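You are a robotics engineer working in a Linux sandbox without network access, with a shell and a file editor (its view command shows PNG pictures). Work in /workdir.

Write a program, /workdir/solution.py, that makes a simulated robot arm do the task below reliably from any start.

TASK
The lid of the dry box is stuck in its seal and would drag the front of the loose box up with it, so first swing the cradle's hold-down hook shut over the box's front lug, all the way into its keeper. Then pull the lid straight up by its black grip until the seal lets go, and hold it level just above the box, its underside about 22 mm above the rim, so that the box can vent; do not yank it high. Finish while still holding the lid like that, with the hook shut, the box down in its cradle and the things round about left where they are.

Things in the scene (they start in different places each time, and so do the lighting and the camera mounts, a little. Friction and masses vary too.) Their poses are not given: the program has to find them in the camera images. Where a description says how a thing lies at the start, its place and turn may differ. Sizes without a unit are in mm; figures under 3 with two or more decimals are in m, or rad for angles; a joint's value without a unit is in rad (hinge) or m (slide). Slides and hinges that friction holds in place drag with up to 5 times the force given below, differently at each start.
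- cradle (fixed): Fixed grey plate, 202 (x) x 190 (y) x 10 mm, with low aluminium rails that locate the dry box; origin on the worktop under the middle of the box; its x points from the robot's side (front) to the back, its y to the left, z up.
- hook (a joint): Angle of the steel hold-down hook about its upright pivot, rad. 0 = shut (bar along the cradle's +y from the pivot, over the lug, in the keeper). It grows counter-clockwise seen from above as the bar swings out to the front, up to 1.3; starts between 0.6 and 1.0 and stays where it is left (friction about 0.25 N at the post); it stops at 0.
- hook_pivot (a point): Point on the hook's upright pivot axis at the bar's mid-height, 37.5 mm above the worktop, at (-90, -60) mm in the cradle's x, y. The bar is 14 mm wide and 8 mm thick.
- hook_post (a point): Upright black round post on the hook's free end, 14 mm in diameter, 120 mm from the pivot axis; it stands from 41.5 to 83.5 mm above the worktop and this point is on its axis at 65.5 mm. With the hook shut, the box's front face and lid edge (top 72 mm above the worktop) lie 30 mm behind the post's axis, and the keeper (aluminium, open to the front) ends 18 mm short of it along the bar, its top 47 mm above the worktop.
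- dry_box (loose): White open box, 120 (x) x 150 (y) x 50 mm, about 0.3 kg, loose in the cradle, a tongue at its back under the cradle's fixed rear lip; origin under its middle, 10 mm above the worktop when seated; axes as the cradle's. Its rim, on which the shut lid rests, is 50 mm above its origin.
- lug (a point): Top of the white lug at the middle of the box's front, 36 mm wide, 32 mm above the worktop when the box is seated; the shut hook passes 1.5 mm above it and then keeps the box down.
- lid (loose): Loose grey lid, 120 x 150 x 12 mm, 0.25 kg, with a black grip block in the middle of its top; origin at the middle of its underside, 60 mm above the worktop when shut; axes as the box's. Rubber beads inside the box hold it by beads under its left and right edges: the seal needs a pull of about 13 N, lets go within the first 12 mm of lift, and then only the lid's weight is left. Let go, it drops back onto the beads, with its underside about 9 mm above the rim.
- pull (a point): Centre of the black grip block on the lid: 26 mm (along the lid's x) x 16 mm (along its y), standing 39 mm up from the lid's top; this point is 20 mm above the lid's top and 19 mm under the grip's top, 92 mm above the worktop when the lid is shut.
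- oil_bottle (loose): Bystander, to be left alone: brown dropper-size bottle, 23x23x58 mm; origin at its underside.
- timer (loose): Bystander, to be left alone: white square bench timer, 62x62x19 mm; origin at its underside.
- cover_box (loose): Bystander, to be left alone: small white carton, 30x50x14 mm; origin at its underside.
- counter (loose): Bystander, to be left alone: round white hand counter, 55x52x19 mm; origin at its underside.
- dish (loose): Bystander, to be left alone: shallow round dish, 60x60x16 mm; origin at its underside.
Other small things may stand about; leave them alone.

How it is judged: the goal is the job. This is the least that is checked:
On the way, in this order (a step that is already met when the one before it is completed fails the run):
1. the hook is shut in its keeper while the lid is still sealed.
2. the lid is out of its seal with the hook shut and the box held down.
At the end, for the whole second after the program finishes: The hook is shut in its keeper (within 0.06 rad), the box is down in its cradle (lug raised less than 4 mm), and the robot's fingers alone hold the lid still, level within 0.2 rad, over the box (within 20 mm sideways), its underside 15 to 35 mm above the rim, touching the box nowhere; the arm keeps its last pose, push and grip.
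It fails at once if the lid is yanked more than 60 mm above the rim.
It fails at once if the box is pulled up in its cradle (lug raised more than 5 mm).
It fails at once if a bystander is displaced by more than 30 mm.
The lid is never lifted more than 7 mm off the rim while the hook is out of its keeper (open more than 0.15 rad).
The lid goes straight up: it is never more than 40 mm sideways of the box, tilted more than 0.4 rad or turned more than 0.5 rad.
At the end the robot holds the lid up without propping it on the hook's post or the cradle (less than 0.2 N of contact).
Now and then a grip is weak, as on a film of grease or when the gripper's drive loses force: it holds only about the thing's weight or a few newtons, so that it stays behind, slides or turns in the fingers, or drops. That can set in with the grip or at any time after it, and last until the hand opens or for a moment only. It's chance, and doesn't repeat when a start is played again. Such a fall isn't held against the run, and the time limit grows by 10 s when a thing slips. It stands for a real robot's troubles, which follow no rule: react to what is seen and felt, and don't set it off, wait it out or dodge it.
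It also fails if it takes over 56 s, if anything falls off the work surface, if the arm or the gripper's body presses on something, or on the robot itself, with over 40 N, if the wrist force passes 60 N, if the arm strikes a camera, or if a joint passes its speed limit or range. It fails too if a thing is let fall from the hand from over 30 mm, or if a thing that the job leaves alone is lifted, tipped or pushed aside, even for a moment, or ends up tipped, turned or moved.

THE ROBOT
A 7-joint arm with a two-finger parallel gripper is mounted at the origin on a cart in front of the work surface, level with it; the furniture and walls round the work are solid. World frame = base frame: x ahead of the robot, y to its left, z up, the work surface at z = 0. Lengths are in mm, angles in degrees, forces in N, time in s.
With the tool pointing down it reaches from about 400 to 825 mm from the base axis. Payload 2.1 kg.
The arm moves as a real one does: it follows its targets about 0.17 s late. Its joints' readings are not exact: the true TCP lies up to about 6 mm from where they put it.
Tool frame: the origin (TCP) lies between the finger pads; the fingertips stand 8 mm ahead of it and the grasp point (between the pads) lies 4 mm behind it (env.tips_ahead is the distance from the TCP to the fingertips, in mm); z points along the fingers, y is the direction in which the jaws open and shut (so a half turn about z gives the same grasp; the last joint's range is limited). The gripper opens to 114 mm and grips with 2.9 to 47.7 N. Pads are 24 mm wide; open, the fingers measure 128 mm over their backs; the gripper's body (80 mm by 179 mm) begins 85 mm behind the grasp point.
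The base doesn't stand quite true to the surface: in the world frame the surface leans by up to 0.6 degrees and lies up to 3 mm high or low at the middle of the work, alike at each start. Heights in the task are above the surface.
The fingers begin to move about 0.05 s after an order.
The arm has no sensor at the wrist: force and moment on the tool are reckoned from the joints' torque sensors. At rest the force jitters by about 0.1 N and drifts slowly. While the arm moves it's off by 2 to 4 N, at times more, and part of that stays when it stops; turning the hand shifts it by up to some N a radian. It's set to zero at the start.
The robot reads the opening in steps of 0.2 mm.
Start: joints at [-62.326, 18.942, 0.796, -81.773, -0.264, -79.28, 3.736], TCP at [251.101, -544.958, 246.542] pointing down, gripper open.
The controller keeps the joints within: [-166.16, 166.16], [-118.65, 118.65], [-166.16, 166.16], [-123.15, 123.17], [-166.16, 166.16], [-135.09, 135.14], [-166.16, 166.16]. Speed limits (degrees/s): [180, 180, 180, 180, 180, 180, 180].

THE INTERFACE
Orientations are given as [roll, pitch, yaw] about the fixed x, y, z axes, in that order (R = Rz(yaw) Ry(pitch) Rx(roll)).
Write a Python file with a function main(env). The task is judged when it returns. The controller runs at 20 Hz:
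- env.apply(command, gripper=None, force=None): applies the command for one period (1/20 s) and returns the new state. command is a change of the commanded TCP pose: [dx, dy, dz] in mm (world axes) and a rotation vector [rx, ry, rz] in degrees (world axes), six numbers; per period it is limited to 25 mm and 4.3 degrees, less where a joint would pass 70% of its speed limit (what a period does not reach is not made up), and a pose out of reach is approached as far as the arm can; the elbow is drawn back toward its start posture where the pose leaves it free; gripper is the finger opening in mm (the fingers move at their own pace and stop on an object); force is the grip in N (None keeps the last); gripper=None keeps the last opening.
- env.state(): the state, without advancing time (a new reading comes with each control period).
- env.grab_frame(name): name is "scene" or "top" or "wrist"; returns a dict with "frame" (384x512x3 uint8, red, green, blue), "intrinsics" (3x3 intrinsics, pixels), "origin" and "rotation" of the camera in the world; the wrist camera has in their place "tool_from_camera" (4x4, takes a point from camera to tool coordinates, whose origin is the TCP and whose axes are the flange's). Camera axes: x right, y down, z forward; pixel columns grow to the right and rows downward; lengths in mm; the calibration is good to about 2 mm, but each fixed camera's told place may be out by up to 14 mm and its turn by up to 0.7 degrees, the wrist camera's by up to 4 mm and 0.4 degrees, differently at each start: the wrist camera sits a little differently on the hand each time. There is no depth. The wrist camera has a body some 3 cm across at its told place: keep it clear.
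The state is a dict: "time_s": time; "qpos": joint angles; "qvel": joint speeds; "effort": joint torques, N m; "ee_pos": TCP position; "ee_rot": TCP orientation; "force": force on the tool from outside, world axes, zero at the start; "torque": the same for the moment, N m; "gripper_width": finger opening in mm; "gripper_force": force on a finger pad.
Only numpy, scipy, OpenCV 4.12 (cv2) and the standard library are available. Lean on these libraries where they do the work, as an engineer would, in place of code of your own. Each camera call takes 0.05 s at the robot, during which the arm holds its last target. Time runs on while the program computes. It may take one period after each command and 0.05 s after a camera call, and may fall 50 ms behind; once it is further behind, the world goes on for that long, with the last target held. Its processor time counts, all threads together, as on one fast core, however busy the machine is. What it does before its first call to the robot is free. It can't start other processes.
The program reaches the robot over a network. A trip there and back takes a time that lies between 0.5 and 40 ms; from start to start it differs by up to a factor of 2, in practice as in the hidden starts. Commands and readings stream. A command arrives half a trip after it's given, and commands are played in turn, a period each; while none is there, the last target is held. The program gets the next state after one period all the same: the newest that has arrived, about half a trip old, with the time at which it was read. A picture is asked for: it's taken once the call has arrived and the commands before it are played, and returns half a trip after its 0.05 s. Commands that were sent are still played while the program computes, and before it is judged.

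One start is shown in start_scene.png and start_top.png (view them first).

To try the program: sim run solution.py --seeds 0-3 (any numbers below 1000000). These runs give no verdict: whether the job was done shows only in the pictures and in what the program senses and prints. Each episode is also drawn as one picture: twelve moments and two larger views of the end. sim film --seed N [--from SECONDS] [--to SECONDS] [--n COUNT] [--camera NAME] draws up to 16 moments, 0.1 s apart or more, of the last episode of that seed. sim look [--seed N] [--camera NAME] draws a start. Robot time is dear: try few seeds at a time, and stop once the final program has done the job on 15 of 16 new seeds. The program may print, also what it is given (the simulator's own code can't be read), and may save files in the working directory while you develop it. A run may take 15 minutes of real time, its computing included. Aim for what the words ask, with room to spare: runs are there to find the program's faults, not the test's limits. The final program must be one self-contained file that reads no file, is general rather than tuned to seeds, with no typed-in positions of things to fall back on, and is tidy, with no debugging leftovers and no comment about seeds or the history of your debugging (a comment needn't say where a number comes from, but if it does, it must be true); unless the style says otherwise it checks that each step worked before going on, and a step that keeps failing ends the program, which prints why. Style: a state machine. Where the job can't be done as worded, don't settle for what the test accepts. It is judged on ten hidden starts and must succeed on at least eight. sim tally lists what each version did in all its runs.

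View /workdir/start_scene.png

View /workdir/start_top.png

```bash
cd /workdir; ls -la; sim --help; sim run --help; sim look --help; sim film --help; nproc; python3 -c "import cv2,scipy,numpy;print(cv2.__version__,scipy.__version__,numpy.__version__)"
```

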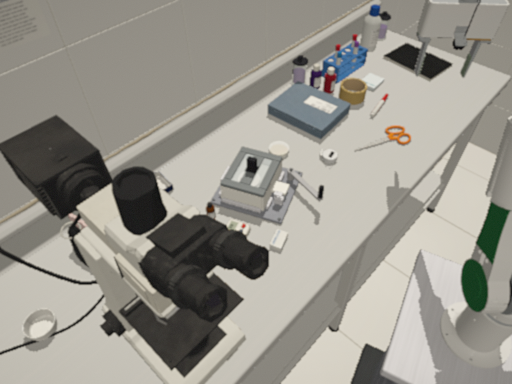

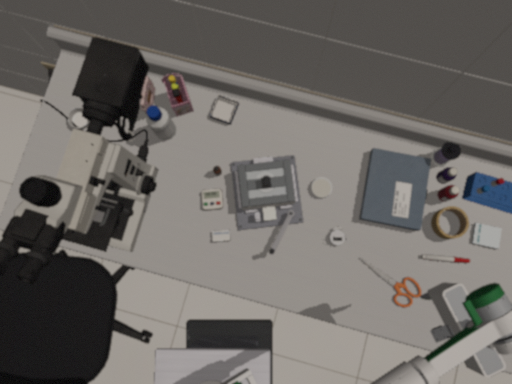

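```text
total 520
drwxr-xr-x  3 agent agent   4096 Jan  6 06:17 .
drwxr-xr-x 23 root  root    4096 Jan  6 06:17 ..
drwxr-xr-x  2 agent agent   4096 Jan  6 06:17 pics
-rw-r--r--  1 agent agent 262613 Jan  1  1970 start_scene.png
-rw-r--r--  1 agent agent 253596 Jan  1  1970 start_top.png
usage: sim [-h] {run,look,film,tally} ...

positional arguments:
  {run,look,film,tally}

options:
  -h, --help            show this help message and exit
usage: sim run [-h] [--seeds SEEDS] [--film] program

positional arguments:
  program

options:
  -h, --help     show this help message and exit
  --seeds SEEDS
  --film
usage: sim look [-h] [--seed SEED] [--camera CAMERA]

options:
  -h, --help       show this help message and exit
  --seed SEED
  --camera CAMERA
usage: sim film [-h] [--seed SEED] [--from START] [--to STOP] [--n N]
                [--camera CAMERA]

options:
  -h, --help       show this help message and exit
  --seed SEED
  --from START
  --to STOP
  --n N
  --camera CAMERA
4
4.12.0 1.16.1 2.3.5
```

```bash
cd /workdir; for s in 0 1 2 3 4 5; do sim look --seed $s --camera top; done; sim look --seed 0 --camera wrist; sim look --seed 1; ls pics; sim tally
```

```text
picture: /workdir/pics/look_1.png
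picture: /workdir/pics/look_2.png
picture: /workdir/pics/look_3.png
picture: /workdir/pics/look_4.png
picture: /workdir/pics/look_5.png
picture: /workdir/pics/look_6.png
picture: /workdir/pics/look_7.png
picture: /workdir/pics/look_8.png
look_1.png
look_2.png
look_3.png
look_4.png
look_5.png
look_6.png
look_7.png
look_8.png
no runs yet
```

```bash
cd /workdir; python3 -c "
import cv2,numpy as np
I=[cv2.imread(f'pics/look_{i}.png') for i in range(1,9)]
print([i.shape for i in I])
I=[cv2.resize(i,(512,384)) for i in I]+[np.zeros((384,512,3),np.uint8)]
cv2.imwrite('m.png',np.vstack([np.hstack(I[k:k+3]) for k in (0,3,6)]))"
```

View /workdir/m.png

```text
[(384, 512, 3), (384, 512, 3), (384, 512, 3), (384, 512, 3), (384, 512, 3), (384, 512, 3), (384, 512, 3), (384, 512, 3)]
```

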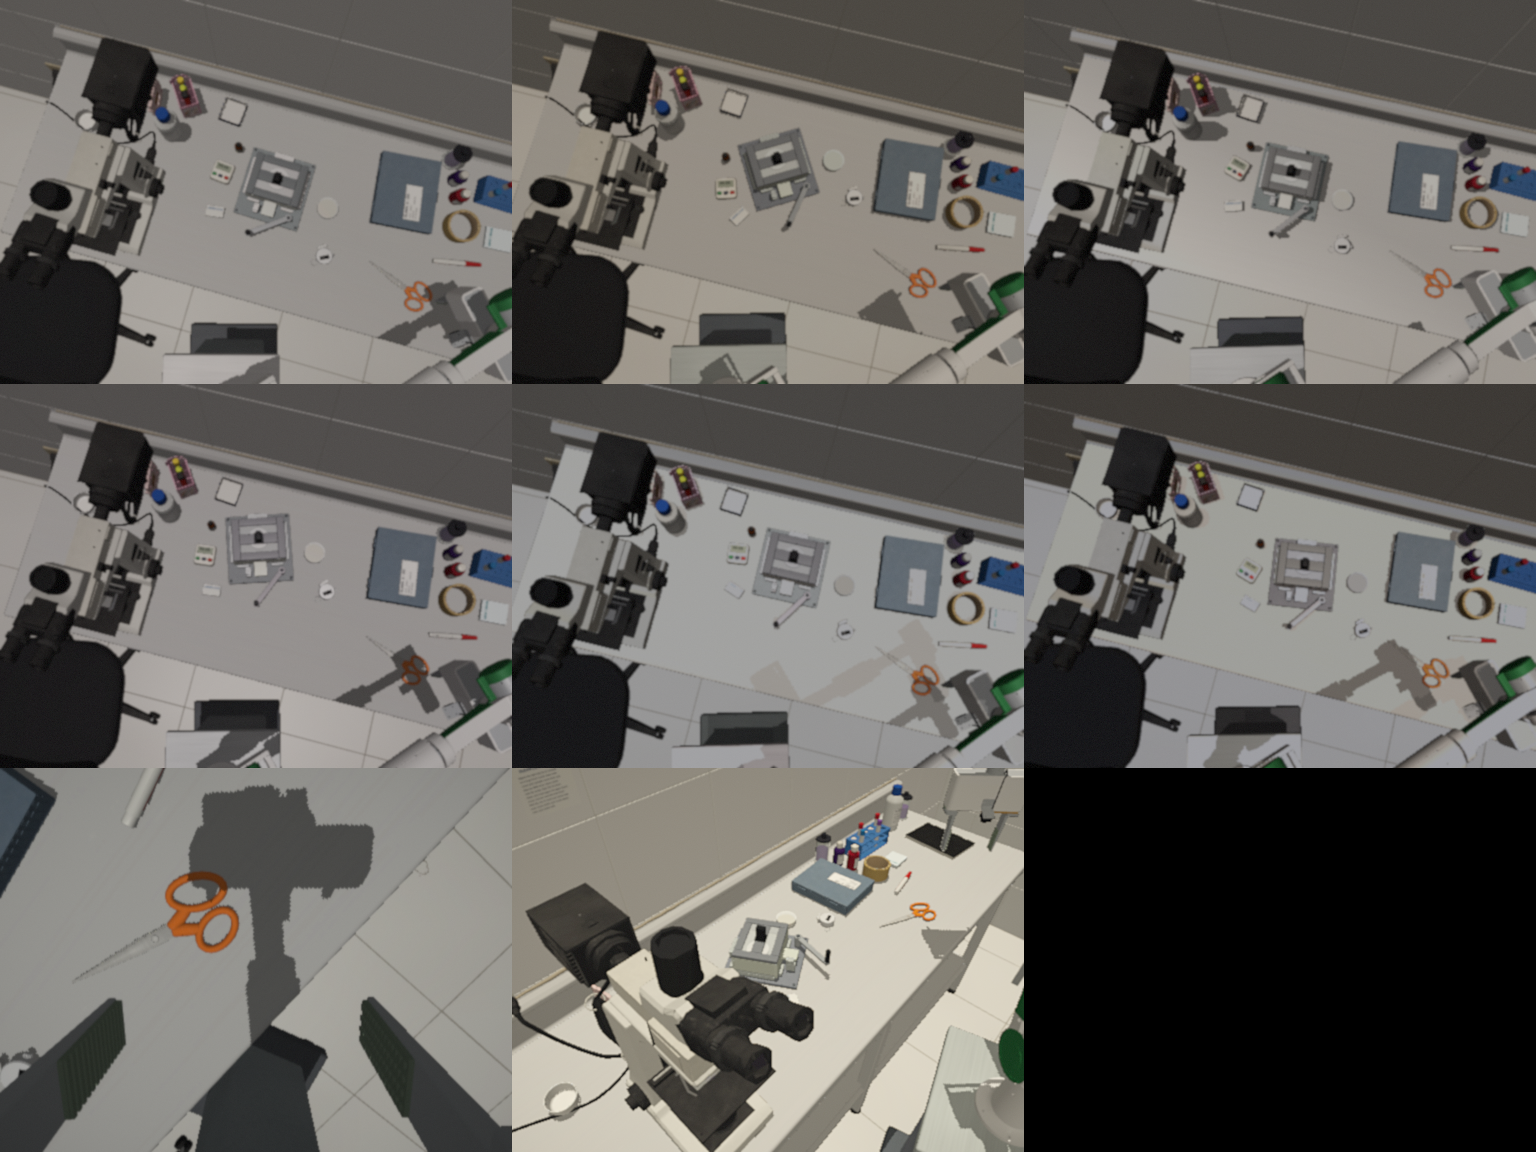

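```bash
cd /workdir; mkdir -p d; cat > p0.py <<'E'
import numpy as np, pickle
def main(env):
    np.set_printoptions(precision=3,suppress=True)
    print(env.state(), env.tips_ahead, [a for a in dir(env) if a[0]!='_'])
    F={}
    for n in ('top','scene','wrist'):
        f=env.grab_frame(n); F[n]=f
        print(n,{k:v for k,v in f.items() if k!='frame'})
    pickle.dump(F,open('d/p0.pkl','wb'))
E
sim run p0.py --seeds 0; ls d
```

```text
seed 0: ran (1.52 s)
  peaks (forces smoothed over 0.04 s; joint_speed as a share of its limit): {'wrist_N': 0.12, 'joint_speed': 0.0}
  printed:
    {'time_s': 0.0, 'qpos': array([-62.381,  18.942,   0.986, -81.778,  -0.259, -79.278,   3.812]), 'qvel': array([-0.626, -0.101, -0.19 ,  0.054,  0.074,  0.295,  0.043]), 'effort': array([  0.169, -24.212,  -0.858,  12.49 ,  -0.59 ,  -0.274,   0.027]), 'ee_pos': array([ 252.362, -544.571,  246.391]), 'ee_rot': array([-179.934,   -0.   ,  -65.213]), 'force': array([0., 0., 0.]), 'torque': array([-0.002, -0.001, -0.003]), 'gripper_force': 0.0, 'gripper_width': 113.62799999999999} 8.0 ['Unreachable', 'apply', 'grab_frame', 'state', 'tips_ahead']
    top {'intrinsics': array([[482.769,   0.   , 261.343],
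           [  0.   , 482.769, 192.661],
           [  0.   ,   0.   ,   1.   ]]), 'origin': array([ 371.232,  -93.959, 1380.207]), 'rotation': array([-170.309,   -0.567,  -90.177])}
    scene {'intrinsics': array([[409.262,   0.   , 261.82 ],
           [  0.   , 409.262, 183.712],
           [  0.   ,   0.   ,   1.   ]]), 'origin': array([240.464, 512.03 , 810.264]), 'rotation': array([-135.405,    0.83 , -155.358])}
    wrist {'intrinsics': array([[394.749,   0.   , 256.449],
           [  0.   , 394.749, 190.168],
           [  0.   ,   0.   ,   1.   ]]), 'tool_from_camera': array([[   0.001,   -0.967,   -0.253,   74.658],
           [   1.   ,    0.001,    0.001,    7.696],
           [  -0.   ,   -0.253,    0.967, -171.852],
           [   0.   ,    0.   ,    0.   ,    1.   ]])}
1 run
p0.pkl
```

```bash
cd /workdir; cat > p1.py <<'E'
import numpy as np, pickle, time
from scipy.spatial.transform import Rotation as Ro
def main(env):
    np.set_printoptions(precision=2,suppress=True)
    s=env.state()
    P=np.array(s['ee_pos']); R=Ro.from_euler('xyz',s['ee_rot'],degrees=True)
    D=[]
    def snap(n):
        f=env.grab_frame(n); D.append((n,f,env.state()))
    def go(p,yaw,T):
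        nonlocal P,R
        Rt=Ro.from_euler('xyz',[180,0,yaw],degrees=True)
        dp=np.array(p)-P; dr=(Rt*R.inv()).as_rotvec(degrees=True)
        n=int(T*20); u=np.linspace(0,1,n+1); u=u*u*(3-2*u)
        for d in np.diff(u): env.apply(np.r_[dp*d,dr*d])
        P=np.array(p,float);R=Rt
        for i in range(10): s=env.apply(np.zeros(6))
        print(p,yaw,s['ee_pos'],s['ee_rot'],s['force'],s['qpos'])
    snap('top');snap('scene')
    go([540,-130,250],0,2.5); snap('wrist'); snap('scene')
    go([560,-130,160],0,1); snap('wrist')
    for i in range(20): s=env.apply(np.zeros(6),gripper=0)
    print(s['gripper_width']); snap('wrist');snap('scene')
    go([560,-130,160],-70,1.5); snap('wrist');snap('scene')
    go([560,-130,160],70,2.2); snap('wrist')
    pickle.dump(D,open('d/p1_%d.pkl'%time.time(),'wb'))
E
python3 -c "
import pickle,numpy as np
from scipy.spatial.transform import Rotation as Ro
f=pickle.load(open('d/p0.pkl','rb'))['top']
R=Ro.from_euler('xyz',f['rotation'],degrees=True).as_matrix()
for uv,z in (((277,179),100),((249,232),80),((140,180),200),((155,185),150)):
  d=R@np.linalg.inv(f['intrinsics'])@[*uv,1]; print(f['origin']+d*(z-f['origin'][2])/d[2])
"; sim run p1.py --seeds 0; ls d
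```

```text
[ 627.2410259  -149.75947993  100.        ]
[485.76477709 -73.92102482  80.        ]
[605.08941742 195.19877098 200.        ]
[601.77350733 168.23169365 150.        ]
seed 0: ran (12.25 s)
  peaks (forces smoothed over 0.04 s; joint_speed as a share of its limit): {'wrist_N': 0.53, 'joint_speed': 0.47}
  printed:
    [540, -130, 250] 0 [ 537.29 -135.09  250.13] [179.81   0.03  -0.51] [-8.62 -4.11 -1.49] [-21.73  11.65  13.89 -90.64  -3.04 -78.07  -6.97]
    [560, -130, 160] 0 [ 557.3  -131.94  159.52] [179.91   0.1   -0.21] [-9.6  -3.17 -0.44] [-15.58  17.85   7.56 -94.63  -2.61 -67.77  -7.18]
    1.02
    [560, -130, 160] -70 [ 559.44 -130.16  159.83] [179.93  -0.02 -70.05] [ 0.94  0.82 -0.62] [ -4.92  20.1   -5.73 -92.14   2.07 -67.92  58.97]
    [560, -130, 160] 70 [ 557.09 -130.39  160.45] [179.99   0.04  65.61] [ -9.69 -12.58   0.43] [-17.16  17.44   9.65 -95.06  -3.15 -67.77 -72.36]
seed 0 drawn, picture: /workdir/pics/film_2_0.png
1 run
p0.pkl
p1_1799216454.pkl
```

```bash
cd /workdir; python3 -c "
import cv2,numpy as np,pickle,glob
D=pickle.load(open(glob.glob('d/p1_*')[0],'rb'))
I=[cv2.resize(f['frame'][...,::-1],None,fx=1.5,fy=1.5,interpolation=cv2.INTER_CUBIC) for n,f,s in D if n=='wrist']+[cv2.resize(D[6][1]['frame'][...,::-1],None,fx=1.5,fy=1.5)]
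cv2.imwrite('m.png',np.vstack([np.hstack(I[k:k+2]) for k in (0,2,4)]))"
```

View /workdir/m.png

View /workdir/pics/film_2_0.png

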